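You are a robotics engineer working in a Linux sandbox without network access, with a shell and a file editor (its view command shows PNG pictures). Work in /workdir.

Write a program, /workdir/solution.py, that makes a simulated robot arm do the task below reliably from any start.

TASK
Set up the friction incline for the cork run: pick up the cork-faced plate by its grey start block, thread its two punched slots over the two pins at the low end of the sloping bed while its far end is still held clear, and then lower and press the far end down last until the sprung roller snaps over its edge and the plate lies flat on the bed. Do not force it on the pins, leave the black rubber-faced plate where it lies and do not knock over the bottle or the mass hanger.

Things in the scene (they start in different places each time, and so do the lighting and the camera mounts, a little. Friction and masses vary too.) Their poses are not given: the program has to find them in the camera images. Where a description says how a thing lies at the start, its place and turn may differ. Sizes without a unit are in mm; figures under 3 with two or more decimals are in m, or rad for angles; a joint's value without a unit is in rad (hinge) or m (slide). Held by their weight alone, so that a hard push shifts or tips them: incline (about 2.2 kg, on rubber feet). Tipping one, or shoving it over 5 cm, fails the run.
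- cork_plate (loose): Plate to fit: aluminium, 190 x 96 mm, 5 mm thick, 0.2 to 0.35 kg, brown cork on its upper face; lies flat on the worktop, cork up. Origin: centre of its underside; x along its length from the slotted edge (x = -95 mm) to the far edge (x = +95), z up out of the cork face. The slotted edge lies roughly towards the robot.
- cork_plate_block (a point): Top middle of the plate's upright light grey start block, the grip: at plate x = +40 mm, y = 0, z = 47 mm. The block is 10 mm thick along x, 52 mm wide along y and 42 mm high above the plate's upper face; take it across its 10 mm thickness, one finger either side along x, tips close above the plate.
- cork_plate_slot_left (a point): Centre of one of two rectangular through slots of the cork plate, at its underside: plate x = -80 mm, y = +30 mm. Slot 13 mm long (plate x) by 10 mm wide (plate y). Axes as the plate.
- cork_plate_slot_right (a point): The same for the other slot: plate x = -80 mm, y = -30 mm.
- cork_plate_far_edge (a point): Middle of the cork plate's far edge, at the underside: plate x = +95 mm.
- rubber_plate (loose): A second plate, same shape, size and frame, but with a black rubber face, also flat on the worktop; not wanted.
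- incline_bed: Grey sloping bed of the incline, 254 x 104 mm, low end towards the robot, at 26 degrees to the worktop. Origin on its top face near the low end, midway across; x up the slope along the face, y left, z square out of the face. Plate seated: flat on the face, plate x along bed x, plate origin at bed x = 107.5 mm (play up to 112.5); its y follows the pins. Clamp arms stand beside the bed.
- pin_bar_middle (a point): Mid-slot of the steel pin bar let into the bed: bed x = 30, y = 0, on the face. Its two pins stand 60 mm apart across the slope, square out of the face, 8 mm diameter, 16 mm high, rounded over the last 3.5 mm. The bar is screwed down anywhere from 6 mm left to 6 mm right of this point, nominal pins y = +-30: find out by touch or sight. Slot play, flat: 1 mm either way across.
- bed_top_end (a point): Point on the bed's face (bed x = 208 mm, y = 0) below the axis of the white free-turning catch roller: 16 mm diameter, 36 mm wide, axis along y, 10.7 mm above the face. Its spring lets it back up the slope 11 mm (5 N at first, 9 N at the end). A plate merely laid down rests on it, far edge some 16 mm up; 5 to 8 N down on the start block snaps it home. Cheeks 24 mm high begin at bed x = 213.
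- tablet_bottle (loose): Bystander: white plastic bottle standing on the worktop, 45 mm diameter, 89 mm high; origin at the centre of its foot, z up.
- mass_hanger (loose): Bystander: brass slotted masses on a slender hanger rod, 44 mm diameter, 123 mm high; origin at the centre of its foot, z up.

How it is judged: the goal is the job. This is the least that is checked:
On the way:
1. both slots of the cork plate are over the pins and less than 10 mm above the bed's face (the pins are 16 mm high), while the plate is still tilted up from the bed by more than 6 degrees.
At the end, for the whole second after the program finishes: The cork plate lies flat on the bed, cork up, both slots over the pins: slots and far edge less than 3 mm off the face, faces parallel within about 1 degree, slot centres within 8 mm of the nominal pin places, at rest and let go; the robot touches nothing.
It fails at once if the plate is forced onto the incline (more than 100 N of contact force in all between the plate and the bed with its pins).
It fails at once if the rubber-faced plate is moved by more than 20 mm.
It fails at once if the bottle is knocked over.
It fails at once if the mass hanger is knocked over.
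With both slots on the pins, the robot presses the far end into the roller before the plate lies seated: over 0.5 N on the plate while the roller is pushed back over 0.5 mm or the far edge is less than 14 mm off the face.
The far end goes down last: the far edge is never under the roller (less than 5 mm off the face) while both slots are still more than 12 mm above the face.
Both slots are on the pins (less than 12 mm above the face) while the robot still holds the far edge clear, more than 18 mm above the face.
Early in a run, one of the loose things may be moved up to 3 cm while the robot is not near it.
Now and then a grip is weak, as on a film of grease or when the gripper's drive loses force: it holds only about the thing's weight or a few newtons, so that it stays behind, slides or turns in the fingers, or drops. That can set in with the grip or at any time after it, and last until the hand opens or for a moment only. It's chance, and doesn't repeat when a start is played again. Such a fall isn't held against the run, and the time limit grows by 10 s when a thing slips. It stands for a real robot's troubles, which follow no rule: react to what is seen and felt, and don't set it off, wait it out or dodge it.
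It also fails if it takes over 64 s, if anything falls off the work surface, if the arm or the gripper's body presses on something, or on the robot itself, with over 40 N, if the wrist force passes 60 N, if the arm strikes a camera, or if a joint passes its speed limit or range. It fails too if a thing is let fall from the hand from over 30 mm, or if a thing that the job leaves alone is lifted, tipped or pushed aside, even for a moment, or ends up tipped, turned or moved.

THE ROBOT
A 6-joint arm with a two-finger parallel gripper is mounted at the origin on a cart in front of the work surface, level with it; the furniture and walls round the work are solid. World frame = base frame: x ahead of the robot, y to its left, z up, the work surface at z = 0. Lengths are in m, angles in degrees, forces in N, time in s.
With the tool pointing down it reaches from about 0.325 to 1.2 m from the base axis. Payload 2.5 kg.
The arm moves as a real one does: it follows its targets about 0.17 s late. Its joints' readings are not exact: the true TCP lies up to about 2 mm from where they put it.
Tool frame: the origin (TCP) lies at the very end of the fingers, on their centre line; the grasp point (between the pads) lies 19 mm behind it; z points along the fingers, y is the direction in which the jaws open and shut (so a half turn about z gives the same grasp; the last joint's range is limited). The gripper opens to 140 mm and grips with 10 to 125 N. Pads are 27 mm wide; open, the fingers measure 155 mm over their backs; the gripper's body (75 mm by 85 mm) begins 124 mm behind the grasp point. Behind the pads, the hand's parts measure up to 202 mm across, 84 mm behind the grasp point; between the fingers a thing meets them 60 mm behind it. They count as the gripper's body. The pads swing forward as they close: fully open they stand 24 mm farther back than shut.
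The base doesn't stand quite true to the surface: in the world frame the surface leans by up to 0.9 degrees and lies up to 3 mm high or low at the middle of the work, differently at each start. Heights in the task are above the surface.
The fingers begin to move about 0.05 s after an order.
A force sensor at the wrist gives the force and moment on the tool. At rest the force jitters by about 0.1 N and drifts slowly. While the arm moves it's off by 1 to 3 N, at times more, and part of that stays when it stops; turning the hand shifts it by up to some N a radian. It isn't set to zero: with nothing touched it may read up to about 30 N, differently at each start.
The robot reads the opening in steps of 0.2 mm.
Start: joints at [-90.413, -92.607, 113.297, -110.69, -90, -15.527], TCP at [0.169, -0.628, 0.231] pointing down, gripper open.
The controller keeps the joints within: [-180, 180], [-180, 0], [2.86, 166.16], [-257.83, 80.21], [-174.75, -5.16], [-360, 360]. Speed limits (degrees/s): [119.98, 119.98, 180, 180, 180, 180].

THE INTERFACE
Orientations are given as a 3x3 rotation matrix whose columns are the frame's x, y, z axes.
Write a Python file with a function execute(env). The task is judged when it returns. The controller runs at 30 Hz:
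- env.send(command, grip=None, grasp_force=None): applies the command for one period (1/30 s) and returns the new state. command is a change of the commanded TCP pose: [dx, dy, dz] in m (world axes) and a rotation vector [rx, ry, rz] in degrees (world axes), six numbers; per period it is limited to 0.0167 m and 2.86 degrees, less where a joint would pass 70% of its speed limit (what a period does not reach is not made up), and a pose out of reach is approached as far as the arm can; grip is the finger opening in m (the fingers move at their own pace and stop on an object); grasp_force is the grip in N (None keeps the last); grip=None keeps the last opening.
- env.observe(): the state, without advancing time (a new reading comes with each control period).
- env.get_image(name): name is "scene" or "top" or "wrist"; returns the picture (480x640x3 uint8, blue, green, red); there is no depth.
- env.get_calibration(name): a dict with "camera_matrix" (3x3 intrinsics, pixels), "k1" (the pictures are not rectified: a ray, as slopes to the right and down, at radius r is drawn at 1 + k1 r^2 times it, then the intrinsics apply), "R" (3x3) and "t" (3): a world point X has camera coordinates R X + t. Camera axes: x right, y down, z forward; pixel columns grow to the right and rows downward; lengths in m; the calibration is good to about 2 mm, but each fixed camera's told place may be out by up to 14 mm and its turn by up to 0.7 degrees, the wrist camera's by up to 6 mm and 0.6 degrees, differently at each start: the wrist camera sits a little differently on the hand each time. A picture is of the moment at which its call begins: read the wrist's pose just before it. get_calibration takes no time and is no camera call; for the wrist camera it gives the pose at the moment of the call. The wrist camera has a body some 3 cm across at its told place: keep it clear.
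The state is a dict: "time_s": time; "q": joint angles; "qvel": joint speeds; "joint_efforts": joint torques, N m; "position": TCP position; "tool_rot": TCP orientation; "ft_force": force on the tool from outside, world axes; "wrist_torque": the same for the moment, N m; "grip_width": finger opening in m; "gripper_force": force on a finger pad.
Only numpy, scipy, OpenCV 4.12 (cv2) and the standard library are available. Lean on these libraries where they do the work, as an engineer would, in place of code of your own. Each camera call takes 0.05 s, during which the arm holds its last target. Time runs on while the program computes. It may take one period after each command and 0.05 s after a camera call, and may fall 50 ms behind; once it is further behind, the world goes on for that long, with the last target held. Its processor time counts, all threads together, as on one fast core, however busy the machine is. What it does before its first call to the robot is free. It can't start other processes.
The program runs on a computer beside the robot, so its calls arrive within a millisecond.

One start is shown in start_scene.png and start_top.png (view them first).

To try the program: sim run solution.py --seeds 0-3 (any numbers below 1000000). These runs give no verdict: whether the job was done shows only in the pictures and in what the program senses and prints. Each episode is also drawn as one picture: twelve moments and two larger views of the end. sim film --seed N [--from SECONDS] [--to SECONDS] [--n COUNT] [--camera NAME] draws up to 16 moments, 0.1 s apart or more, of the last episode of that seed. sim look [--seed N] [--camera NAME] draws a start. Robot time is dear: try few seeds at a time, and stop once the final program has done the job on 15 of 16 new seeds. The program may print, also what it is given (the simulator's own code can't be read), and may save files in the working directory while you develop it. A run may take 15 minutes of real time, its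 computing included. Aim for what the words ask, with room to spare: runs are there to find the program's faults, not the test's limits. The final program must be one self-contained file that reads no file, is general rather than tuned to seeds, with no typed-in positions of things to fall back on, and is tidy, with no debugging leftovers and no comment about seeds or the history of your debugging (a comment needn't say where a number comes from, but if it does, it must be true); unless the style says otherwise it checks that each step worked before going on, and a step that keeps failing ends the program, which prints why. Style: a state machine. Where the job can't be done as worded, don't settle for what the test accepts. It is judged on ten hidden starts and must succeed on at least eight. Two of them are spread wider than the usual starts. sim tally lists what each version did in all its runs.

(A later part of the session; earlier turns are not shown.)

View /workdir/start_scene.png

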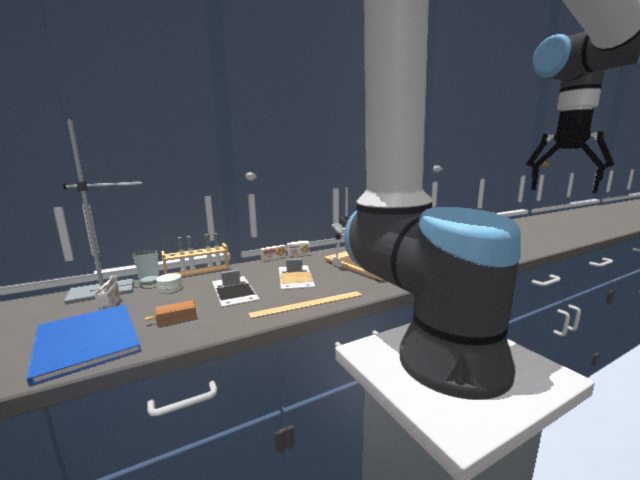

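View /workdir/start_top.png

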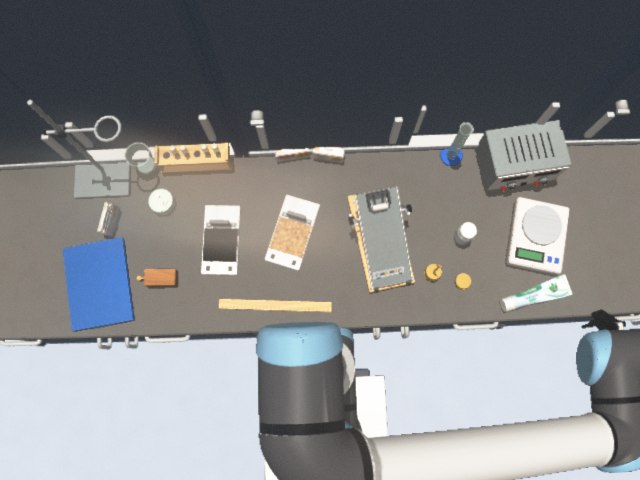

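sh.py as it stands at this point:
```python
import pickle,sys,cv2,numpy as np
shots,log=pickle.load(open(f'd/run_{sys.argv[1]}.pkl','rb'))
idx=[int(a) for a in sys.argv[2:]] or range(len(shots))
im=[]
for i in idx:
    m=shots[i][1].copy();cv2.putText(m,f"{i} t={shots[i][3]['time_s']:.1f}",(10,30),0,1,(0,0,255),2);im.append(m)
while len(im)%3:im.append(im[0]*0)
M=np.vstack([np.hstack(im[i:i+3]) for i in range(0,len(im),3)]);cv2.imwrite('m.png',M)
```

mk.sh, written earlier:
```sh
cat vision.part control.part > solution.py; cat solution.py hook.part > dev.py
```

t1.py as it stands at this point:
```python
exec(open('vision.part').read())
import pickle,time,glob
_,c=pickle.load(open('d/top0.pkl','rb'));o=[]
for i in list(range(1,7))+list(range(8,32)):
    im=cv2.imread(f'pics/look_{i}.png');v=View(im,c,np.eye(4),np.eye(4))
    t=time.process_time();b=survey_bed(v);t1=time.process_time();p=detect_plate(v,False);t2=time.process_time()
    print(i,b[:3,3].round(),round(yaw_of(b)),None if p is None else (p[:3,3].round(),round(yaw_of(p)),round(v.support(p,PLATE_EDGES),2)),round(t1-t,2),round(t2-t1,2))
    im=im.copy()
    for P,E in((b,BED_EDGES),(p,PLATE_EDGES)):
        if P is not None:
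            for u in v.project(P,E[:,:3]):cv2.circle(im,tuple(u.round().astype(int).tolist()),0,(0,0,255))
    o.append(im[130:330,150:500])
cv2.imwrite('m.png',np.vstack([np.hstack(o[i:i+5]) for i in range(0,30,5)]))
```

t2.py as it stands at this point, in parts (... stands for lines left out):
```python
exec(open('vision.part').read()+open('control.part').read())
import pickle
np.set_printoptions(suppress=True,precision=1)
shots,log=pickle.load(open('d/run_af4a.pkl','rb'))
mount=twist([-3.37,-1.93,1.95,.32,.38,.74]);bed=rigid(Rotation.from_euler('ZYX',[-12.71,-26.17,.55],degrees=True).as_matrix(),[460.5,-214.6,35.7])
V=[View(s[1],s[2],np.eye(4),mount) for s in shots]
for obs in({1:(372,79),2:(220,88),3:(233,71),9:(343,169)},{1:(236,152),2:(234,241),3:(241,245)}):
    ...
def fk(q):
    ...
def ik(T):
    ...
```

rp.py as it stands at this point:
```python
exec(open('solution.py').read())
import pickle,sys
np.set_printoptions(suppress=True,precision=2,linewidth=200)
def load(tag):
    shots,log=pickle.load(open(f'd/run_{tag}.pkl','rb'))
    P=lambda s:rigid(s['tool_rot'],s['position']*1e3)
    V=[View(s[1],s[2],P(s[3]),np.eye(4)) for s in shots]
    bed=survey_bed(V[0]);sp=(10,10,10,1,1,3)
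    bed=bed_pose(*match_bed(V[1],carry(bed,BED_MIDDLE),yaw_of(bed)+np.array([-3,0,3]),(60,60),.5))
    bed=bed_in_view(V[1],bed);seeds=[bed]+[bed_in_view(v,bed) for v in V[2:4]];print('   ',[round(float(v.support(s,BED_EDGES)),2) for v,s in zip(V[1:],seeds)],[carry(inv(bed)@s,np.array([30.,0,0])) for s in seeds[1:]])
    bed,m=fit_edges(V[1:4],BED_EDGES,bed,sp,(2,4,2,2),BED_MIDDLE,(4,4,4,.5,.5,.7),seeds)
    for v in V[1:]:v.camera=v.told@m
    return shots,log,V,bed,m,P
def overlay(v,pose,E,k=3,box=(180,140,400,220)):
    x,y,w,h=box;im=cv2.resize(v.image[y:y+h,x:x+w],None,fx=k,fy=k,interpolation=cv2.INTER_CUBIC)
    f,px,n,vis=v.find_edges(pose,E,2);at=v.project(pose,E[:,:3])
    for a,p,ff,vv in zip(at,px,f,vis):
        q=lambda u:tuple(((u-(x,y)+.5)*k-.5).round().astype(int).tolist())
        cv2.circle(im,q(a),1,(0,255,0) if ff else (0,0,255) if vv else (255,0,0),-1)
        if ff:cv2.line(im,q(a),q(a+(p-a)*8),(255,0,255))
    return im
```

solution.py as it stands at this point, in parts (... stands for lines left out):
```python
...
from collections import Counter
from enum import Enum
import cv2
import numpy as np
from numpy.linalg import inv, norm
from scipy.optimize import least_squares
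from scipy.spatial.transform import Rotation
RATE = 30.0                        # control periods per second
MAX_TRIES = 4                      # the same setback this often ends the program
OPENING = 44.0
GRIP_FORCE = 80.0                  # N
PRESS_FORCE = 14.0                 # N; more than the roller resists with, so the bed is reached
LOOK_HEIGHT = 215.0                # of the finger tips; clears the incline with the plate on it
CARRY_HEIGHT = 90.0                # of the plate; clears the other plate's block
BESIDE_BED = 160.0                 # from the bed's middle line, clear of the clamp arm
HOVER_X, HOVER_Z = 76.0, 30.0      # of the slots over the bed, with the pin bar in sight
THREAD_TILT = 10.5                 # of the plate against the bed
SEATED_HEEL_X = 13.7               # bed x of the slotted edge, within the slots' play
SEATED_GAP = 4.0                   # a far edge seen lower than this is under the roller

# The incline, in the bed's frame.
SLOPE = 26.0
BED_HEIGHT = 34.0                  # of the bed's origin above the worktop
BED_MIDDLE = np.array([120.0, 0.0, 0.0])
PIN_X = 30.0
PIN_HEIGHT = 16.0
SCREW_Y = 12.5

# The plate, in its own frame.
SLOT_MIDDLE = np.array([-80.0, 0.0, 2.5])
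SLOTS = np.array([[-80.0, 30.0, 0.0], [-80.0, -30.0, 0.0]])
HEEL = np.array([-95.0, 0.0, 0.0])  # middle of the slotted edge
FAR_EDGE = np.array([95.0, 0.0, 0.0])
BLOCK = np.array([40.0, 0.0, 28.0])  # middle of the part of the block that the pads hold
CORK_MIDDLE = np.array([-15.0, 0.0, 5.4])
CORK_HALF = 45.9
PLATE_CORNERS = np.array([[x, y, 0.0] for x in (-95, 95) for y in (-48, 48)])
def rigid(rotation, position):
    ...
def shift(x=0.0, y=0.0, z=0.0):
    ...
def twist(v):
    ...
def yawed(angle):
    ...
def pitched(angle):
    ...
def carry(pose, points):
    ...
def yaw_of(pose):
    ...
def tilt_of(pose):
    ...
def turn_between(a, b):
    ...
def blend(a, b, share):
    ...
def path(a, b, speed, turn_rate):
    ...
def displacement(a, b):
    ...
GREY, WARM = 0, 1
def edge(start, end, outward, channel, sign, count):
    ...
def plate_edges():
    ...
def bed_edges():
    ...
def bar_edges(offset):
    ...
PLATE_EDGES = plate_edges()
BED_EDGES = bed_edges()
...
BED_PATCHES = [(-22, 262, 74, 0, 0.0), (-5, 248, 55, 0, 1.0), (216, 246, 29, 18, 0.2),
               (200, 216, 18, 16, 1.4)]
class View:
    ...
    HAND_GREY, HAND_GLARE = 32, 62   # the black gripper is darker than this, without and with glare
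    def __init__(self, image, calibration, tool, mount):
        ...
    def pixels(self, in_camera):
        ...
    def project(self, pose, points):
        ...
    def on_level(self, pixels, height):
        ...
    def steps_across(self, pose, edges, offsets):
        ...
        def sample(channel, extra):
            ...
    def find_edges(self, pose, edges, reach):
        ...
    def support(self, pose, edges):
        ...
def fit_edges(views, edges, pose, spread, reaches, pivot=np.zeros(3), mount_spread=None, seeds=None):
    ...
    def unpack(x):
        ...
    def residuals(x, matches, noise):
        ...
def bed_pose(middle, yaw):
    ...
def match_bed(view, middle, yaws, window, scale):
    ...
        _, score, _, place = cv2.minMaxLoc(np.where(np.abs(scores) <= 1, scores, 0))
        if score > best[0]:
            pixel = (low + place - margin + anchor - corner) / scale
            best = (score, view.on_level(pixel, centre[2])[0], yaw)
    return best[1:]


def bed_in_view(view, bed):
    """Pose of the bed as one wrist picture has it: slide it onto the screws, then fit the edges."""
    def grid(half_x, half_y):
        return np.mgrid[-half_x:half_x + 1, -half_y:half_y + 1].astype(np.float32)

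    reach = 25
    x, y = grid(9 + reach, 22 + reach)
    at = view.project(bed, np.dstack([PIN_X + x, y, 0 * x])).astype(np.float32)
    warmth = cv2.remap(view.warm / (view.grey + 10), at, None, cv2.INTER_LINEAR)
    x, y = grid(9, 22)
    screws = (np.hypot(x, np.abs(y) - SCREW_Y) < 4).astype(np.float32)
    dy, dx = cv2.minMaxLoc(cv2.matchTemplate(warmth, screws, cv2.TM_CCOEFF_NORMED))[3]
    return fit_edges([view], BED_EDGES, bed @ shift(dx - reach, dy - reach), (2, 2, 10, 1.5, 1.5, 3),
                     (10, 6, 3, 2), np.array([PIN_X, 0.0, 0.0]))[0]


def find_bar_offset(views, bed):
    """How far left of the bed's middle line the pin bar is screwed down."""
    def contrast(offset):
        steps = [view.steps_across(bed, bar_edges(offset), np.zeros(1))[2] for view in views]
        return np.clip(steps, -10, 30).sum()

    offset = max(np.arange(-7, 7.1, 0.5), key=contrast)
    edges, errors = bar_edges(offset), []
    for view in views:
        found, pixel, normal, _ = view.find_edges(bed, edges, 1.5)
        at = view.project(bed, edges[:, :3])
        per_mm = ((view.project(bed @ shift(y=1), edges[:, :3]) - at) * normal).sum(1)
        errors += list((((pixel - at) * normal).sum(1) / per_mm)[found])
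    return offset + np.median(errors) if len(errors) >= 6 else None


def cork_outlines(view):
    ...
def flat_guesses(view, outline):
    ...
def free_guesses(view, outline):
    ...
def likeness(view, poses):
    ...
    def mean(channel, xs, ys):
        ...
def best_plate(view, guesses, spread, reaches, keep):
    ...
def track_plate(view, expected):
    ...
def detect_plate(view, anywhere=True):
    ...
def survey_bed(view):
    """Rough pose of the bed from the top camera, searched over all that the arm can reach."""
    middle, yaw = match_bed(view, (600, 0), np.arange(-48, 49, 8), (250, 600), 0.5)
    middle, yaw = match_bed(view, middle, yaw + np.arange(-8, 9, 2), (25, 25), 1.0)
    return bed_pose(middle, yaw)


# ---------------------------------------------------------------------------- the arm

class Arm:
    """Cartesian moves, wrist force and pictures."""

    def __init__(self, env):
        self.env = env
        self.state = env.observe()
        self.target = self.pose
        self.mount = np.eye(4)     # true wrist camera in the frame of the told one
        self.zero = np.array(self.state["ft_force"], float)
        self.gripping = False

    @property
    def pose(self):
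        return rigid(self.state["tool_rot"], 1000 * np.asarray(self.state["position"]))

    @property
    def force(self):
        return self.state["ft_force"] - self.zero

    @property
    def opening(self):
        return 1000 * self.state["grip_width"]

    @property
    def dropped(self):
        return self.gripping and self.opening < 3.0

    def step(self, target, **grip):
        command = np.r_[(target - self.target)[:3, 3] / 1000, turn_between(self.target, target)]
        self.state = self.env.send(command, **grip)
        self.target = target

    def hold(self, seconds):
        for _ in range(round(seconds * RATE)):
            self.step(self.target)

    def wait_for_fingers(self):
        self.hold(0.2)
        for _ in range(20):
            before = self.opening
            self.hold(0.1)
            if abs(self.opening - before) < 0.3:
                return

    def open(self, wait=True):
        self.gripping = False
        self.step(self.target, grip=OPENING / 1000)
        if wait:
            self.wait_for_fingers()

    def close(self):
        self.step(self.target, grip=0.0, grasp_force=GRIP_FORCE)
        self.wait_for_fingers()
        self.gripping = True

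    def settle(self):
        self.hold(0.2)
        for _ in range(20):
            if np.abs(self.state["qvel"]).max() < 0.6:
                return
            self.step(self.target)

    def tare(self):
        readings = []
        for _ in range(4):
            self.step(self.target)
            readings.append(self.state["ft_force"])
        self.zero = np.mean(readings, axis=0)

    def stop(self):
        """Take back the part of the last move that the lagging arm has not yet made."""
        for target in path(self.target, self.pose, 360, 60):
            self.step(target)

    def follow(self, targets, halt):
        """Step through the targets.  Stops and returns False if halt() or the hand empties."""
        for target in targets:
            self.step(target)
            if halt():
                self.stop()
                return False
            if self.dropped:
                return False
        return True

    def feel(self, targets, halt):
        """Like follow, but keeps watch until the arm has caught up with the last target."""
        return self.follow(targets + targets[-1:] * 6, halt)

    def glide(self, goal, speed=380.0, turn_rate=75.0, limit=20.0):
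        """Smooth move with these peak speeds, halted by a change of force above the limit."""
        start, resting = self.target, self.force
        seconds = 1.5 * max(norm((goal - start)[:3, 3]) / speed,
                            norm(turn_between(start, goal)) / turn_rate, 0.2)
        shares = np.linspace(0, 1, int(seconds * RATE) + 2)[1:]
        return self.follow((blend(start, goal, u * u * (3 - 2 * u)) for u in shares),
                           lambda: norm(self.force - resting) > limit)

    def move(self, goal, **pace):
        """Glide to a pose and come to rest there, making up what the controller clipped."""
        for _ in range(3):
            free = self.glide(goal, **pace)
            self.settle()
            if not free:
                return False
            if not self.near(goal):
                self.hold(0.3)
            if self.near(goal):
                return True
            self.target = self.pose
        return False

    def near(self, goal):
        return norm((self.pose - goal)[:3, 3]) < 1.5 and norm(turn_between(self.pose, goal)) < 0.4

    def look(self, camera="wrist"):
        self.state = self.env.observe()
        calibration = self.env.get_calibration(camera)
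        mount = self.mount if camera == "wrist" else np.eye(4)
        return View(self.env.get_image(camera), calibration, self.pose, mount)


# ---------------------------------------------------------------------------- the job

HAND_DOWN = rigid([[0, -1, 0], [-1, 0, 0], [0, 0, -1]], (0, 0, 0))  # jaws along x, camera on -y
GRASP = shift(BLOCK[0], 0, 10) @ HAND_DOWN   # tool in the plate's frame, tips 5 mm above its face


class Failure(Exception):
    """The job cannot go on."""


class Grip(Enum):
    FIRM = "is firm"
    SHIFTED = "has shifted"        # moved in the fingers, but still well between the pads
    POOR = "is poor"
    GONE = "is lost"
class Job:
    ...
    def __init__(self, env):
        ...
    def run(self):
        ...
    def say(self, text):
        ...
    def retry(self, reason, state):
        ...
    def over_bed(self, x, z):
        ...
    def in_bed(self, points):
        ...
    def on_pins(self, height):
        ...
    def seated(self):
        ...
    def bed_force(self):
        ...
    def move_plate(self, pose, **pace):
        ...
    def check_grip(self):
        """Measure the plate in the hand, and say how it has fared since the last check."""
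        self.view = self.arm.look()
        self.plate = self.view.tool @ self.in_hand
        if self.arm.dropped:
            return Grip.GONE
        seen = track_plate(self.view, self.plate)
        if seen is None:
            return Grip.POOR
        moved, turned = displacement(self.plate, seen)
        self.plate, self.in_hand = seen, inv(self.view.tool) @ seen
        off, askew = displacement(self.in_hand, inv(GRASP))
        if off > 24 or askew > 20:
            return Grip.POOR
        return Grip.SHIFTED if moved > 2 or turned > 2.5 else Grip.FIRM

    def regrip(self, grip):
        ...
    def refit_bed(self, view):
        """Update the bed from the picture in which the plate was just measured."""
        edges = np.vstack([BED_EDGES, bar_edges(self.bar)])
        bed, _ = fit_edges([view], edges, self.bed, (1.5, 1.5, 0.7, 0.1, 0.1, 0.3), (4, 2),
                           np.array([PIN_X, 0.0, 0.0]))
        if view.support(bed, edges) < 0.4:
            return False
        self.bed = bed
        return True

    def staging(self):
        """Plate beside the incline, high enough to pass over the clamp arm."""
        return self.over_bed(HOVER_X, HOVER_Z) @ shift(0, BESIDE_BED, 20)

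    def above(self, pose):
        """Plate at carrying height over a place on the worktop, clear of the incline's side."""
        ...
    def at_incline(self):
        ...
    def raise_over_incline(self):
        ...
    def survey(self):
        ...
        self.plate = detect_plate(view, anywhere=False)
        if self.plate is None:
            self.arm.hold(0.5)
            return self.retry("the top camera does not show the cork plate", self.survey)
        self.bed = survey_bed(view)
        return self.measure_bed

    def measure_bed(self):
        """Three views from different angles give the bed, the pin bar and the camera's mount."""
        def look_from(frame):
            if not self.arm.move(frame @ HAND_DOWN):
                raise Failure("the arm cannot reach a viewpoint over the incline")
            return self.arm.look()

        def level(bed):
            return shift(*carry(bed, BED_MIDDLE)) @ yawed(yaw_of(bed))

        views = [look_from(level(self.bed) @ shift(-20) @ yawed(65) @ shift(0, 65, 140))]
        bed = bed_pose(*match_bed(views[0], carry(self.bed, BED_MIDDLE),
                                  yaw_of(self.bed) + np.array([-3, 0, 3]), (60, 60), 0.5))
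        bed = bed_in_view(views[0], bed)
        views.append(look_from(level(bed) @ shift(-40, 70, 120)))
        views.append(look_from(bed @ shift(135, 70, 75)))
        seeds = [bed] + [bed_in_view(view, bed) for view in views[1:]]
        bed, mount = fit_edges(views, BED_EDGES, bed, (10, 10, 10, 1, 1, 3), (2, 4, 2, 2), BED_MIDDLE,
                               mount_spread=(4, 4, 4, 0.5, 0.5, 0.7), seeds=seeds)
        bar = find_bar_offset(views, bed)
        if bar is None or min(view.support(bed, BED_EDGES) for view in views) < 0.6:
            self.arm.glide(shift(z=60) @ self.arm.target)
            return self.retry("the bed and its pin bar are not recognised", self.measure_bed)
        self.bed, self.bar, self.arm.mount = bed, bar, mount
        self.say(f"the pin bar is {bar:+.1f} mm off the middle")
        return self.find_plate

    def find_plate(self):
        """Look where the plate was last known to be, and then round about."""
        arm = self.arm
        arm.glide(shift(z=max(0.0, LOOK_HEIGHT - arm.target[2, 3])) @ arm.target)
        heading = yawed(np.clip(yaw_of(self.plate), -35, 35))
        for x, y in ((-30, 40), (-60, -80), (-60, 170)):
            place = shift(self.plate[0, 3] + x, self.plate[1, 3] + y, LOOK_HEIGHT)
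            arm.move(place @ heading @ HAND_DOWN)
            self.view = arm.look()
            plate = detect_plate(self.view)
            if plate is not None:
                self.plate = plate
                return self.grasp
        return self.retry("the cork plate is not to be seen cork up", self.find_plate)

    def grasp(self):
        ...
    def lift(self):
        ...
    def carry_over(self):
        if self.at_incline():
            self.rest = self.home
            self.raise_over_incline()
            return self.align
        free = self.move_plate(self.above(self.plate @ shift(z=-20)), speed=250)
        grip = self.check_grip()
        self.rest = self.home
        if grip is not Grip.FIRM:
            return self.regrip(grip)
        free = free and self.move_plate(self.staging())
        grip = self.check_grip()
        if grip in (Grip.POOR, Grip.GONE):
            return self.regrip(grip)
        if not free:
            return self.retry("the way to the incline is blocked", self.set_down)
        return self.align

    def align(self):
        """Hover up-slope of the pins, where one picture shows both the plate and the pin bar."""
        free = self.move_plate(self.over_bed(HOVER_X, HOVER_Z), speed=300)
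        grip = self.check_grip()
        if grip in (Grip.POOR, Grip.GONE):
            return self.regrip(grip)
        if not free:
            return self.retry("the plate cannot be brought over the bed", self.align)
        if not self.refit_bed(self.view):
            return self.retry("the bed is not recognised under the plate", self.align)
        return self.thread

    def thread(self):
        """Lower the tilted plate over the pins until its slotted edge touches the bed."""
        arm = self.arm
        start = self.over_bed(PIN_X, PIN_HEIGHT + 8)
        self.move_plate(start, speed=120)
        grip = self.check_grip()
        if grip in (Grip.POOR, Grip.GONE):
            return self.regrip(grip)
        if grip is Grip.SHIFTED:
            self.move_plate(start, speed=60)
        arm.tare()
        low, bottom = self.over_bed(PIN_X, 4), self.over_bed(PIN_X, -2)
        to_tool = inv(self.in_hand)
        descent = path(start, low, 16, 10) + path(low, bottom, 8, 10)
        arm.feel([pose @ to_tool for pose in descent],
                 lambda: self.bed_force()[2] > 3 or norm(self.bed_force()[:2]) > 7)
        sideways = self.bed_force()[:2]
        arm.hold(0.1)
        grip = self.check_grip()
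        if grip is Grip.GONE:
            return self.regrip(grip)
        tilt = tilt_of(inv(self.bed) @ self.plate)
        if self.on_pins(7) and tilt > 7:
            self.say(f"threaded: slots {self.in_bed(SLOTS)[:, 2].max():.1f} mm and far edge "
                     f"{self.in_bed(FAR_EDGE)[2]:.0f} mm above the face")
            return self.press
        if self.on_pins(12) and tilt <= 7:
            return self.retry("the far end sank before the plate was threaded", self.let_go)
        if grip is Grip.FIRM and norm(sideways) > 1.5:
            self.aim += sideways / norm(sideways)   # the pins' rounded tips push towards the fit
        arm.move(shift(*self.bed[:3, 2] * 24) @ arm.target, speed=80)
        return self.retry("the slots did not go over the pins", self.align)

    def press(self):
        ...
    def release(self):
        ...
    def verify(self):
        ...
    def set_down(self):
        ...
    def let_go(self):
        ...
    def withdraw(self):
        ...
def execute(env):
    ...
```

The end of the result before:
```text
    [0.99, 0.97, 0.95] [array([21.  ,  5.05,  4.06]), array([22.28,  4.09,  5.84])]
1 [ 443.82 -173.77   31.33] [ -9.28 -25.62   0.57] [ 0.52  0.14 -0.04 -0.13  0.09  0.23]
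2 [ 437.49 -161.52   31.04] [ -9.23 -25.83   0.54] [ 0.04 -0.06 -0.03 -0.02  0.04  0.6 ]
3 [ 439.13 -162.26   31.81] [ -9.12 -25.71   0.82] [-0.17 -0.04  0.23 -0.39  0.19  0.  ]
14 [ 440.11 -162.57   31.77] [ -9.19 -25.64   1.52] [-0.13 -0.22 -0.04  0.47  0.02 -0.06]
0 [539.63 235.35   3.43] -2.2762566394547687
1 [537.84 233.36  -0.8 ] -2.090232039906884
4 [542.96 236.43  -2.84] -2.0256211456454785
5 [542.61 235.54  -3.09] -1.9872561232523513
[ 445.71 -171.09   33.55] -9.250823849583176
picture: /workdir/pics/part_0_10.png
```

```bash
cd /workdir; python3 - <<'E'
v=open('vision.part').read()
a=v.index('def bed_in_view');b=v.index('def find_bar_offset')
v=v[:a]+'''def level_at(pose, point):
    """Level frame at a point of an object, with the object's heading."""
    return shift(*carry(pose, point)) @ yawed(yaw_of(pose))


def bed_in_view(view, bed, reach=25):
    """Pose of the bed as one wrist picture has it: slide it onto the screws, then fit the edges."""
    def grid(half_x, half_y):
        return np.mgrid[-half_x:half_x + 1, -half_y:half_y + 1].astype(np.float32)

    level = level_at(bed, PIN_MIDDLE)
    x, y = grid(9 + reach, 22 + reach)
    at = view.project(level, np.dstack([x, y, 0 * x])).astype(np.float32)
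    warmth = cv2.remap(view.warm / (view.grey + 10), at, None, cv2.INTER_LINEAR)
    x, y = grid(9, 22)
    screws = (np.hypot(x, np.abs(y) - SCREW_Y) < 4).astype(np.float32)
    dy, dx = cv2.minMaxLoc(cv2.matchTemplate(warmth, screws, cv2.TM_CCOEFF_NORMED))[3]
    slid = level @ shift(dx - reach, dy - reach) @ inv(level) @ bed
    return fit_edges([view], BED_EDGES, slid, (3, 3, 8, 1.5, 1.5, 3), (10, 6, 3, 2), PIN_MIDDLE)[0]


'''+v[b:]
v=v.replace("PIN_HEIGHT = 16.0","PIN_MIDDLE = np.array([PIN_X, 0.0, 0.0])\nPIN_HEIGHT = 16.0")
open('vision.part','w').write(v)
c=open('control.part').read()
a=c.index('    def measure_bed');b=c.index('    def find_plate')
c=c[:a]+'''    def measure_bed(self):
        """Views from three angles give the bed, the pin bar and the camera's mount.

        The first view is taken again at the end, to show that the incline stayed put meanwhile.
        """
        def look_from(frame):
            if not self.arm.move(frame @ HAND_DOWN):
                raise Failure("the arm cannot reach a viewpoint over the incline")
            return self.arm.look()

        overhead = level_at(self.bed, BED_MIDDLE) @ shift(-30, 65, LOOK_HEIGHT - 85)
        views = [look_from(overhead)]
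        bed = bed_in_view(views[0], bed_pose(*match_bed(
            views[0], carry(self.bed, BED_MIDDLE), yaw_of(self.bed) + np.array([-3, 0, 3]), (70, 70), 0.5)))
        views += [look_from(level_at(bed, BED_MIDDLE) @ shift(-20) @ yawed(60) @ shift(0, 65, 135)),
                  look_from(bed @ shift(135, 70, 80)),
                  look_from(overhead)]
        seeds = [bed] + [bed_in_view(view, bed) for view in views[1:]]
        if min(view.support(seed, BED_EDGES) for view, seed in zip(views, seeds)) < 0.6:
            return self.retry("the bed is not recognised in every view", self.measure_bed)
        if norm(carry(seeds[0], PIN_MIDDLE)[:2] - carry(seeds[-1], PIN_MIDDLE)[:2]) > 1.5:
            self.bed = seeds[-1]
            return self.retry("the incline moved while it was measured", self.measure_bed)
        bed, mount = fit_edges(views, BED_EDGES, bed, (10, 10, 10, 1, 1, 3), (2, 4, 2), BED_MIDDLE,
                               mount_spread=(4, 4, 4, 0.5, 0.5, 0.7), seeds=seeds)
        bar = find_bar_offset(views, bed)
        if bar is None:
            return self.retry("the pin bar is not recognised", self.measure_bed)
        self.bed, self.bar, self.arm.mount = bed, bar, mount
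        self.say(f"the pin bar is {bar:+.1f} mm off the middle")
        return self.find_plate

'''+c[b:]
c=c.replace('''(4, 2),
                           np.array([PIN_X, 0.0, 0.0]))''','''(4, 2), PIN_MIDDLE)''')
c=c.replace('''    def staging(self):''','''    def follow_bed(self, view):
        """If the incline has been shifted on the worktop, take up its new place and return True."""
        seen = bed_in_view(view, self.bed, reach=36)
        was, now = level_at(self.bed, PIN_MIDDLE), level_at(seen, PIN_MIDDLE)
        now[2, 3] = was[2, 3]
        if (norm((now - was)[:3, 3]) < 3.5
                or view.support(seen, BED_EDGES) < max(0.5, view.support(self.bed, BED_EDGES))):
            return False
        self.say(f"the incline has moved by {norm((now - was)[:3, 3]):.0f} mm")
        self.bed = now @ inv(was) @ self.bed
        return True

    def staging(self):''')
c=c.replace('''            return self.retry("the way to the incline is blocked", self.set_down)
''','''            return self.retry("the way to the incline is blocked", self.set_down)
        self.follow_bed(self.view)
''')
c=c.replace('''        if not self.refit_bed(self.view):
            return self.retry("the bed is not recognised under the plate", self.align)
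''','''        if self.follow_bed(self.view) or not self.refit_bed(self.view):
            return self.retry("the bed is not where it was expected", self.align)
''')
c=c.replace('''        return Grip.SHIFTED if moved > 2 or turned > 2.5 else Grip.FIRM''','''        slack = self.arm.state["gripper_force"] < GRIP_FORCE / 3
        return Grip.SLIPPING if slack or moved > 2 or turned > 2.5 else Grip.FIRM''')
c=c.replace('''    SHIFTED = "has shifted"        # moved in the fingers, but still well between the pads''','''    SLIPPING = "is slipping"       # weak, or the plate has moved, but it is well between the pads''').replace("Grip.SHIFTED","Grip.SLIPPING")
c=c.replace('''        arm.glide(shift(z=max(0.0, LOOK_HEIGHT - arm.target[2, 3])) @ arm.target)
''','''        if arm.target[2, 3] < LOOK_HEIGHT - 10:
            arm.glide(shift(z=LOOK_HEIGHT - arm.target[2, 3]) @ arm.target)
''')
open('control.part','w').write(c)
E
sed -i 's/SHIFTED/SLIPPING/' br.py
cat >> hook.part <<'E'
_fb = Job.follow_bed
def _follow(self, view):
    s = bed_in_view(view, self.bed, 36)
    print('         bed seen', (carry(inv(self.bed) @ s, PIN_MIDDLE) - PIN_MIDDLE).round(1), round(view.support(s, BED_EDGES), 2), round(view.support(self.bed, BED_EDGES), 2))
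    return _fb(self, view)
Job.follow_bed = _follow
E
sh mk.sh; sim run dev.py --seeds 10
```

```text
seed 10: ran (30.39 s, 0.66 s of it while the program computed)
  peaks (forces smoothed over 0.04 s; joint_speed as a share of its limit): {'wrist_N': 16.74, 'joint_speed': 0.47}
  printed:
      0.0 s  survey
      0.1 s  measure_bed
      7.8 s  setback: the incline moved while it was measured
      7.8 s  measure_bed
     13.0 s  the pin bar is -4.2 mm off the middle
     13.0 s  find_plate
     15.1 s  grasp
             17.7 FIRM [ 0.  -0.  -0.4] [ 0.1  0.4 -0.3] sup 1.00 w 7.6 gf 80 slot [-48.9 399.5 -18.5] F [1.8 0.1 3.5]
     17.7 s  lift
             18.4 FIRM [ 0.3 -0.  -0.7] [ 0.1 -0.2 -0.4] sup 1.00 w 7.6 gf 79 slot [-40.7 399.6  -1.9] F [-1.5  0.1 -2.6]
     18.4 s  carry_over
             19.4 FIRM [ 0.2 -0.1 -0.7] [ 0.1 -0.2 -0.3] sup 0.98 w 7.6 gf 79 slot [-10.7 400.3  61. ] F [-1.4  0.2 -2.9]
             20.9 FIRM [ 0.2  0.  -0.7] [ 0.  -0.  -0.3] sup 0.87 w 7.6 gf 80 slot [ 72.1 156.2  49.8] F [-1.4  0.  -3.4]
             bed seen [-0.6 -0.1 -0.7] 0.98 0.97
     20.9 s  align
             22.2 FIRM [ 0.1  0.2 -0.8] [ 0.1 -0.1 -0.3] sup 0.99 w 7.6 gf 80 slot [76.  -3.6 29.7] F [-1.2  0.2 -3.4]
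             bed seen [-0.   0.  -0.1] 0.82 0.81
     22.2 s  thread
             23.2 FIRM [ 0.1  0.2 -0.9] [ 0.2 -0.  -0.3] sup 0.99 w 7.6 gf 80 slot [30.4 -4.1 24. ] F [-1.2  0.2 -3.1]
             25.2 FIRM [-0.3  0.2 -0.4] [ 0.1  0.6 -0.4] sup 0.93 w 7.6 gf 80 slot [29.6 -4.   3. ] F [0.5 0.5 4.4]
     25.2 s  threaded: slots 3.1 mm and far edge 33 mm above the face
     25.2 s  press
             27.6 FIRM [-0.4  0.2 -0.5] [-0.4  0.6 -0.3] sup 0.90 w 7.6 gf 81 slot [28.2 -4.   0.2] F [-2.4  2.3 11.5]
     27.6 s  release
     29.0 s  verify
     29.0 s  done: the plate is seated, slots +0.8 mm and far edge -0.4 mm off the face
    tag be4a max q3 151.7 end 28.9667
seed 10 drawn, picture: /workdir/pics/film_17_10.png
1 run
```

```bash
cd /workdir; cat > inject.part <<'E'
import zlib
_say = Job.say
_inj = {}
def _say2(self, text):
    _say(self, text)
    e = self.arm.env
    if 'plan' not in _inj:
        tag = '%04x' % (zlib.crc32(np.round(e.get_calibration('top')['t'], 5).tobytes()) & 0xffff)
        _inj['plan'] = PLAN.get(tag); print('plan', _inj['plan'])
    if _inj['plan'] and text == _inj['plan'][0] and 't' not in _inj:
        _inj['t'] = self.arm.state['time_s'] + _inj['plan'][1]
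Job.say = _say2
_send = _Env.send
def _send2(s, c, **k):
    t = s.log[-1]['time_s'] if s.log else 0
    if 't' in _inj and t > _inj['t'] and not _inj.get('over') and not k:
        if _inj['plan'][2] == 'weak':
            k = dict(grip=0.0, grasp_force=10); _inj['over'] = 1; print('INJECT weak', t)
        elif t < _inj['t'] + .35: k = dict(grip=.016)
        else: k = dict(grip=0.0); _inj['over'] = 1; print('INJECT drop', _inj['t'])
    return _send(s, c, **k)
_Env.send = _send2
E
cat dev.py inject.part > inj.py; cat >> inj.py <<'E'
PLAN={'1775':('carry_over',1.6,'drop'),'ad83':('align',.6,'drop'),'3fb3':('thread',.05,'drop'),'821c':('thread',1.3,'drop'),'94da':('align',0,'drop')}
E
sim run inj.py --seeds 7-9 | grep -v -e FIRM -e 'bed seen'; sim run inj.py --seeds 11-12 | grep -v -e FIRM -e 'bed seen'
```

```text
seed 7: ran (32.98 s, 0.52 s of it while the program computed)
  peaks (forces smoothed over 0.04 s; joint_speed as a share of its limit): {'wrist_N': 17.39, 'joint_speed': 0.44}
  printed:
      0.0 s  survey
    plan ('carry_over', 1.6, 'drop')
      0.1 s  measure_bed
      7.8 s  the pin bar is -2.3 mm off the middle
      7.8 s  find_plate
      9.7 s  grasp
     12.4 s  lift
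     13.1 s  carry_over
    INJECT drop 14.725
             15.4 GONE [ 0.4 -0.1 -0.3] [-0.2 -0.2 -0.3] sup 0.10 w 0.0 gf 0 slot [ 72.8 157.9  49.7] F [ 0.  -0.4  0.5]
     15.4 s  setback: the grip is lost
     15.4 s  let_go
     16.8 s  find_plate
     18.0 s  grasp
     20.7 s  lift
     21.5 s  carry_over
     23.6 s  align
     24.9 s  thread
     27.8 s  threaded: slots 2.7 mm and far edge 33 mm above the face
     27.8 s  press
     30.3 s  release
     31.6 s  verify
     31.6 s  done: the plate is seated, slots +0.0 mm and far edge -0.1 mm off the face
    tag 1775 max q3 153.8 end 31.575
seed 8: ran (52.04 s, 0.44 s of it while the program computed)
  peaks (forces smoothed over 0.04 s; joint_speed as a share of its limit): {'wrist_N': 25.0, 'joint_speed': 0.58}
  printed:
      0.0 s  survey
    plan ('align', 0.6, 'drop')
      0.1 s  measure_bed
      7.3 s  the pin bar is +4.4 mm off the middle
      7.3 s  find_plate
      8.9 s  grasp
     11.6 s  lift
     12.3 s  carry_over
             13.2 SLIPPING [ 0.9  0.7 -7.6] [ 0.2 -0.1 -0.7] sup 1.00 w 6.9 gf 82 slot [200.2 260.4 -47.6] F [-1.5  1.4 -2.3]
     13.2 s  setback: the grip is slipping
     13.2 s  set_down
     16.9 s  let_go
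     18.1 s  find_plate
     19.4 s  grasp
     22.0 s  lift
     22.7 s  carry_over
     25.2 s  align
    INJECT drop 25.808300000000003
             26.4 POOR [ -1.9  14.9 -25.6] [10.   3.9  0.6] sup 1.00 w 5.0 gf 76 slot [78.1 17.4 10.3] F [-0.5 12.1 21.5]
     26.4 s  setback: the grip is poor
     26.4 s  set_down
             30.0 POOR [ -1.3  14.9 -26.7] [9.9 2.8 0.2] sup 0.99 w 5.0 gf 74 slot [201.3 259.4 -41.9] F [ 0.  -0.   0.3]
             30.9 POOR [ -1.3  14.9 -26.6] [9.9 2.7 0.3] sup 0.99 w 5.0 gf 74 slot [178.2 259.9 -88.3] F [-0.  -0.   0.1]
     33.0 s  let_go
     34.3 s  find_plate
     35.5 s  grasp
     38.1 s  lift
     38.9 s  carry_over
     41.3 s  align
     42.6 s  thread
     45.6 s  threaded: slots 3.0 mm and far edge 32 mm above the face
     45.6 s  press
     49.3 s  release
     50.6 s  verify
     50.6 s  done: the plate is seated, slots -0.1 mm and far edge -3.1 mm off the face
    tag ad83 max q3 156.6 end 50.6083
seed 9: ran (50.53 s, 0.63 s of it while the program computed)
  peaks (forces smoothed over 0.04 s; joint_speed as a share of its limit): {'wrist_N': 50.31, 'joint_speed': 0.47}
  printed:
      0.0 s  survey
    plan ('thread', 0.05, 'drop')
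      0.1 s  measure_bed
      7.7 s  the pin bar is +2.5 mm off the middle
      7.7 s  find_plate
     10.2 s  grasp
     12.8 s  lift
     13.6 s  carry_over
             16.4 SLIPPING [ 0.5  0.8 -3.6] [ 0.7 -0.3 -0.4] sup 0.96 w 7.1 gf 82 slot [ 73.1 163.4  46.6] F [-1.3 -0.  -1.7]
     16.4 s  align
     17.6 s  thread
    INJECT drop 17.6833
             18.6 POOR [ -1.4   1.9 -32.3] [ 1.   2.7 -0.9] sup 0.95 w 4.6 gf 74 slot [48.8  2.1  2.7] F [11.   2.2  4.1]
     18.6 s  setback: the grip is poor
     18.6 s  set_down
             23.6 POOR [ -1.    1.2 -32.7] [ 0.4  1.9 -0.5] sup 0.96 w 4.6 gf 74 slot [ 17.4 537.5  48. ] F [-1.  -0.2 -2.1]
             24.5 POOR [ -1.1   1.2 -32.7] [ 0.4  1.8 -0.5] sup 0.98 w 4.6 gf 74 slot [ -6.1 539.2   0.3] F [-1.2 -0.1 -2.3]
     26.6 s  let_go
     27.9 s  find_plate
     29.0 s  grasp
     31.7 s  lift
             32.4 SLIPPING [  0.4   0.2 -19.7] [-0.  -0.  -0.5] sup 0.98 w 8.9 gf 20 slot [-20.3 540.5 -31.6] F [0.6 0.1 0.6]
     32.4 s  setback: the grip is slipping
     32.4 s  set_down
     32.4 s  let_go
     33.7 s  find_plate
     34.9 s  grasp
     37.5 s  lift
     38.2 s  carry_over
     41.1 s  align
     42.3 s  thread
     45.2 s  threaded: slots 3.2 mm and far edge 33 mm above the face
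     45.2 s  press
     47.8 s  release
     49.1 s  verify
     49.1 s  done: the plate is seated, slots -0.1 mm and far edge -0.4 mm off the face
    tag 3fb3 max q3 149.6 end 49.075
seed 7 drawn, picture: /workdir/pics/film_20_7.png
seed 8 drawn, picture: /workdir/pics/film_20_8.png
seed 9 drawn, picture: /workdir/pics/film_20_9.png
3 run
seed 11: ran (51.45 s, 0.78 s of it while the program computed)
  peaks (forces smoothed over 0.04 s; joint_speed as a share of its limit): {'wrist_N': 18.53, 'joint_speed': 0.56}
  printed:
      0.0 s  survey
    plan ('thread', 1.3, 'drop')
      0.1 s  measure_bed
      7.2 s  the pin bar is -4.3 mm off the middle
      7.2 s  find_plate
      9.4 s  grasp
     12.0 s  lift
             12.8 SLIPPING [  0.7   0.2 -20. ] [-0.   0.3 -0.5] sup 1.00 w 8.9 gf 21 slot [ 11.4 415.  -49.4] F [-0.5 -0.  -1.4]
     12.8 s  setback: the grip is slipping
     12.8 s  set_down
     12.8 s  let_go
     14.1 s  find_plate
     15.3 s  grasp
     18.0 s  lift
     18.8 s  carry_over
     21.3 s  align
     22.5 s  thread
    INJECT drop 23.8333
             24.4 SLIPPING [ 3.2 -0.7 -6.2] [ 0.7  1.8 -0.9] sup 0.71 w 5.3 gf 77 slot [33.  -4.5 14.1] F [-5.6 -0.5  5.5]
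     25.4 s  setback: the slots did not go over the pins
     25.4 s  align
             26.1 POOR [ -2.3   0.8 -26.2] [-1.1  4.  -0.4] sup 0.97 w 5.3 gf 76 slot [74.3 -3.4 12.1] F [ 0.  -0.1  0.1]
     26.1 s  setback: the grip is poor
     26.1 s  set_down
             30.4 POOR [ -1.9   0.6 -26.4] [-1.   4.1 -0.5] sup 0.99 w 5.3 gf 75 slot [ 50.7 413.6  30.9] F [ 0.9 -0.2  0.1]
             31.4 POOR [ -1.9   0.6 -26.4] [-1.   4.1 -0.4] sup 1.00 w 5.3 gf 75 slot [ 25.5 413.8 -17.8] F [ 0.7 -0.2  0. ]
     33.5 s  let_go
     34.9 s  find_plate
     36.0 s  grasp
     38.7 s  lift
     39.5 s  carry_over
     42.0 s  align
     43.2 s  thread
     46.2 s  threaded: slots 2.7 mm and far edge 32 mm above the face
     46.2 s  press
     48.8 s  release
     50.1 s  verify
     50.1 s  done: the plate is seated, slots -0.1 mm and far edge -1.6 mm off the face
    tag 821c max q3 154.6 end 50.1
seed 12: ran (33.57 s, 0.59 s of it while the program computed)
  peaks (forces smoothed over 0.04 s; joint_speed as a share of its limit): {'wrist_N': 28.45, 'joint_speed': 0.51}
  printed:
      0.0 s  survey
    plan ('align', 0, 'drop')
      0.1 s  measure_bed
      7.9 s  the pin bar is -1.8 mm off the middle
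      7.9 s  find_plate
      9.6 s  grasp
     12.2 s  lift
     12.9 s  carry_over
     15.2 s  align
    INJECT drop 15.2333
             16.2 GONE [ 0.6  0.2 -0.7] [-0.2  0.1 -0.3] sup 0.08 w 0.0 gf 0 slot [74.7 73.7 39.6] F [-0.   0.2 -0.1]
     16.2 s  setback: the grip is lost
     16.2 s  let_go
     17.6 s  find_plate
     18.8 s  grasp
     21.5 s  lift
     22.3 s  carry_over
     24.1 s  align
     25.3 s  thread
     28.3 s  threaded: slots 2.8 mm and far edge 33 mm above the face
     28.3 s  press
     30.9 s  release
     32.2 s  verify
     32.2 s  done: the plate is seated, slots -0.2 mm and far edge -1.3 mm off the face
    tag 94da max q3 156.0 end 32.1583
seed 11 drawn, picture: /workdir/pics/film_22_11.png
seed 12 drawn, picture: /workdir/pics/film_22_12.png
2 run
```

```bash
cd /workdir; cat > t8.py <<'E'
exec(open('rp.py').read())
for tag,t0,t1 in(('3fb3',17.6,18.7),('3fb3',15.2,16.4),('ad83',12.4,13.2),('821c',12,12.8)):
    shots,log=pickle.load(open(f'd/run_{tag}.pkl','rb'));print(tag)
    f0=[s for s in log if s['time_s']>t0][0]['ft_force']
    for s in [s for s in log if t0<s['time_s']<t1]:print(round(s['time_s'],2),(s['position']*1e3).round(1),(s['ft_force']-f0).round(1),round(s['grip_width']*1e3,1),round(s['gripper_force']))
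shots,log=pickle.load(open(f'd/run_ad83.pkl','rb'));print(len(shots))
E
python3 t8.py; python3 sh.py ad83 -5 -4 -3 -2 -1 4
```

View /workdir/m.png

```text
3fb3
17.63 [ 603.3 -178.2  177. ] [0. 0. 0.] 7.1 82
17.72 [ 603.3 -178.5  176.9] [-0.2  0.1  0.1] 7.1 82
17.75 [ 603.3 -178.5  176.9] [-0.   0.2  0.2] 7.1 82
17.78 [ 603.3 -178.6  176.9] [0.  0.2 0.6] 9.6 18
17.82 [ 603.1 -178.7  176.8] [ 1.6  0.7 -1.9] 15.1 4
17.85 [ 602.5 -178.8  176.4] [0.3 0.2 1.3] 16.0 0
17.88 [ 601.6 -178.9  175.8] [0.3 0.4 0.8] 16.0 1
17.92 [ 600.4 -179.   175.1] [-0.2 -0.1  1.4] 16.0 1
17.95 [ 598.8 -179.2  174. ] [0.6 0.5 2.7] 16.0 0
17.98 [ 596.9 -179.5  172.8] [1.  0.6 2.9] 16.0 0
18.02 [ 594.5 -179.8  171.3] [0.7 0.4 1.8] 16.0 0
18.05 [ 592.  -180.1  169.7] [-0.2 -0.7  2.5] 16.0 0
18.08 [ 589.2 -180.5  167.9] [-0.4 -0.3  2.6] 16.0 0
18.12 [ 586.4 -180.8  166. ] [-2.8 -1.7  1.3] 13.7 1
18.15 [ 583.5 -181.1  164.1] [-6.1 -0.4  7.6] 6.9 38
18.18 [ 580.8 -181.6  162.6] [-3.4  0.2  9.5] 4.8 73
18.22 [ 578.1 -182.1  161. ] [ 9.7  2.  16. ] 4.6 75
18.25 [ 576.6 -182.6  160.7] [24.2  6.  30.9] 4.6 78
18.28 [ 575.4 -183.2  160.9] [31.7  9.6 40.2] 4.6 81
18.32 [ 574.6 -183.8  161.3] [33.7 11.2 45.3] 4.6 82
18.35 [ 574.5 -184.1  161.7] [30.  10.6 40.5] 4.6 81
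18.38 [ 574.9 -184.   162. ] [23.5  9.1 31.2] 4.6 78
18.42 [ 575.5 -183.9  162.1] [18.9  6.9 24.3] 4.6 76
18.45 [ 576.  -183.7  162.2] [14.9  5.8 19.4] 4.6 75
18.48 [ 576.4 -183.5  162.1] [12.6  5.4 16.3] 4.6 74
18.52 [ 576.7 -183.3  162.1] [10.8  4.7 14.1] 4.6 74
18.55 [ 576.9 -183.1  162.1] [ 9.8  4.4 12.7] 4.6 74
18.58 [ 577.1 -183.   162. ] [ 9.1  4.  11.9] 4.6 74
18.62 [ 577.2 -183.   162. ] [ 8.5  3.7 11.1] 4.6 74
18.65 [ 577.3 -182.9  162. ] [ 8.1  3.5 10.7] 4.6 74
3fb3
15.22 [531.5 239.3 126.5] [0. 0. 0.] 7.1 82
15.25 [533.5 228.1 129.3] [ 0.5  0.1 -0.5] 7.1 82
15.28 [535.5 216.7 132.1] [ 1.2  0.3 -0.8] 7.1 82
15.32 [537.5 205.1 134.9] [ 0.7  0.2 -0.5] 7.1 82
15.35 [539.5 193.4 137.8] [-0.6  0.1 -1.5] 7.1 82
15.38 [541.5 181.7 140.8] [-0.6 -0.9 -1.7] 7.1 82
15.42 [543.5 169.8 143.6] [-0.6 -0.8 -1.4] 7.1 82
15.45 [545.5 158.  146.5] [-0.1 -0.6 -2. ] 7.1 82
15.48 [547.4 146.3 149.3] [-1.  -0.2  0.1] 7.1 82
15.52 [549.4 134.7 152.2] [-1.6  0.5 -1. ] 7.1 82
15.55 [551.4 123.1 155. ] [-0.7  0.4 -0.2] 7.1 82
15.58 [553.3 111.8 157.8] [-1.1  0.   1.6] 7.1 82
15.62 [555.1 100.7 160.5] [-1.3 -0.3  2. ] 7.1 82
15.65 [556.9  89.8 163.1] [-0.7 -0.4  1.2] 7.1 82
15.68 [558.7  79.2 165.7] [-0.8  0.   1. ] 7.1 82
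15.72 [560.4  68.9 168.2] [-0.7 -1.2  0.1] 7.1 82
15.75 [562.   59.1 170.6] [-0.9 -0.7  1.4] 7.1 82
15.78 [563.6  49.6 172.9] [-1.5 -1.7  1.5] 7.1 82
15.82 [565.1  40.6 175.1] [-0.9 -1.9  1.6] 7.1 82
15.85 [566.5  32.1 177.2] [-0.5 -1.4  1.4] 7.1 82
15.88 [567.8  24.1 179.2] [-0.6 -2.4 -0.1] 7.1 82
15.92 [568.9  16.7 181. ] [ 0.1 -2.  -0.2] 7.1 82
15.95 [570.1   9.9 182.7] [-0.1 -1.3  0.8] 7.1 82
15.98 [571.1   3.8 184.3] [ 0.1 -0.8 -0.5] 7.1 82
16.02 [571.9  -1.6 185.6] [-0.5 -0.9  0.2] 7.1 82
16.05 [572.6  -6.2 186.7] [-0.5 -1.5  1. ] 7.1 82
16.08 [573.2 -10.  187.6] [-0.4 -0.7  0.5] 7.1 82
16.12 [573.6 -13.1 188.4] [-0.1 -0.6  0. ] 7.1 82
16.15 [574.  -15.3 189. ] [-0.1 -1.1  0.3] 7.1 82
16.18 [574.2 -16.9 189.4] [-0.7 -0.7 -0. ] 7.1 82
16.22 [574.4 -18.1 189.7] [-0.4 -0.9  0. ] 7.1 82
16.25 [574.5 -18.9 189.9] [ 0.1 -0.4  0.3] 7.1 82
16.28 [574.6 -19.3 190.1] [-0.2 -0.3  0.2] 7.1 82
16.32 [574.6 -19.7 190.2] [-0.2 -0.5  0.4] 7.1 82
16.35 [574.7 -19.9 190.2] [-0.2 -0.3  0.1] 7.1 82
16.38 [574.7 -20.  190.3] [ 0.1 -0.1  0.3] 7.1 82
ad83
12.42 [650.4  25.8  27.9] [0. 0. 0.] 7.6 79
12.45 [650.3  25.8  28.1] [-0.1 -0.1 -0.2] 7.6 79
12.48 [650.2  25.8  28.9] [ 0.   0.2 -0.6] 8.7 45
12.52 [650.1  25.9  30.6] [-0.6  0.  -0.4] 9.2 29
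12.55 [650.   25.9  33.3] [-0.4  0.4 -1. ] 9.2 25
12.58 [649.9  25.8  37.1] [-1.9  0.3 -1.1] 6.9 82
12.62 [649.9  25.8  42.1] [-0.7 -0.  -1.4] 6.9 82
12.65 [650.   25.8  47.9] [-1.2  0.1 -0.7] 6.9 82
12.68 [650.1  25.8  54.3] [-1.   0.4 -0.8] 6.9 82
12.72 [650.3  25.8  61.1] [-0.1  0.4  0.1] 6.9 82
12.75 [650.4  25.7  68. ] [-0.3  0.3  1. ] 6.9 82
12.78 [650.5  25.7  74.6] [-0.6  0.3  1.6] 6.9 82
12.82 [650.7  25.6  80.5] [-0.1  0.2  2.4] 6.9 82
12.85 [650.8  25.7  85.4] [ 0.2 -0.8  2.7] 6.9 82
12.88 [650.8  25.7  89.2] [ 0.5 -0.4  2.1] 6.9 82
12.92 [650.8  25.7  91.9] [0.4 0.4 1. ] 6.9 82
12.95 [650.7  25.7  93.8] [-0.3  0.1  1.4] 6.9 82
12.98 [650.6  25.7  95. ] [-0.6  0.1  0.8] 6.9 82
13.02 [650.5  25.7  95.8] [-0.1 -0.4  0.6] 6.9 82
13.05 [650.4  25.8  96.4] [-0.2 -0.2  0.4] 6.9 82
13.08 [650.3  25.8  96.7] [-0.4  0.   0.5] 6.9 82
13.12 [650.2  25.8  96.9] [-0.3  0.2  0.4] 6.9 82
13.15 [650.2  25.8  97.1] [-0.2  0.2  0.5] 6.9 82
821c
12.03 [573.9 138.3   5.5] [0. 0. 0.] 7.6 80
12.11 [573.9 138.3   5.5] [ 0.1 -0.1 -0.2] 7.6 80
12.14 [573.9 138.3   5.5] [ 1.1  0.  -1.9] 7.6 80
12.18 [573.7 138.3   5.5] [ 0.1  0.5 -6.3] 9.2 31
12.21 [573.4 138.3   5.6] [ 0.2  0.3 -6.6] 9.4 24
12.24 [573.4 138.3   6.1] [ 0.3  0.2 -6.6] 9.4 23
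12.28 [573.3 138.4   7. ] [ 0.2  0.1 -6.3] 9.4 22
12.31 [573.3 138.4   8.3] [ 0.1 -0.3 -6.6] 9.4 21
12.34 [573.3 138.4   9.9] [-0.5  0.1 -6.4] 9.4 20
12.38 [573.4 138.4  11.8] [-0.5  0.1 -5.9] 9.4 19
12.41 [573.4 138.4  13.8] [-0.2  0.6 -5.5] 9.4 18
12.44 [573.5 138.4  15.9] [-0.1  0.6 -5.5] 9.4 17
12.47 [573.6 138.4  18. ] [-0.3  0.1 -5.2] 9.4 16
12.51 [573.7 138.4  19.9] [-0.7 -0.4 -5. ] 9.4 16
12.54 [573.8 138.4  21.5] [-0.5 -0.2 -4.3] 9.4 15
12.57 [573.8 138.4  22.7] [ 0.1  0.1 -5.3] 8.9 20
12.61 [573.8 138.4  23.6] [ 0.  -0.1 -5.4] 8.9 21
12.64 [573.8 138.4  24.1] [-0.1  0.1 -5.5] 8.9 21
12.68 [573.8 138.4  24.6] [ 0.1  0.2 -5.8] 8.9 21
12.71 [573.8 138.4  24.9] [ 0.4  0.1 -6. ] 8.9 21
12.74 [573.8 138.4  25.1] [ 0.5  0.2 -5.9] 8.9 21
12.78 [573.8 138.4  25.2] [ 0.4  0.2 -6. ] 8.9 21
32
```

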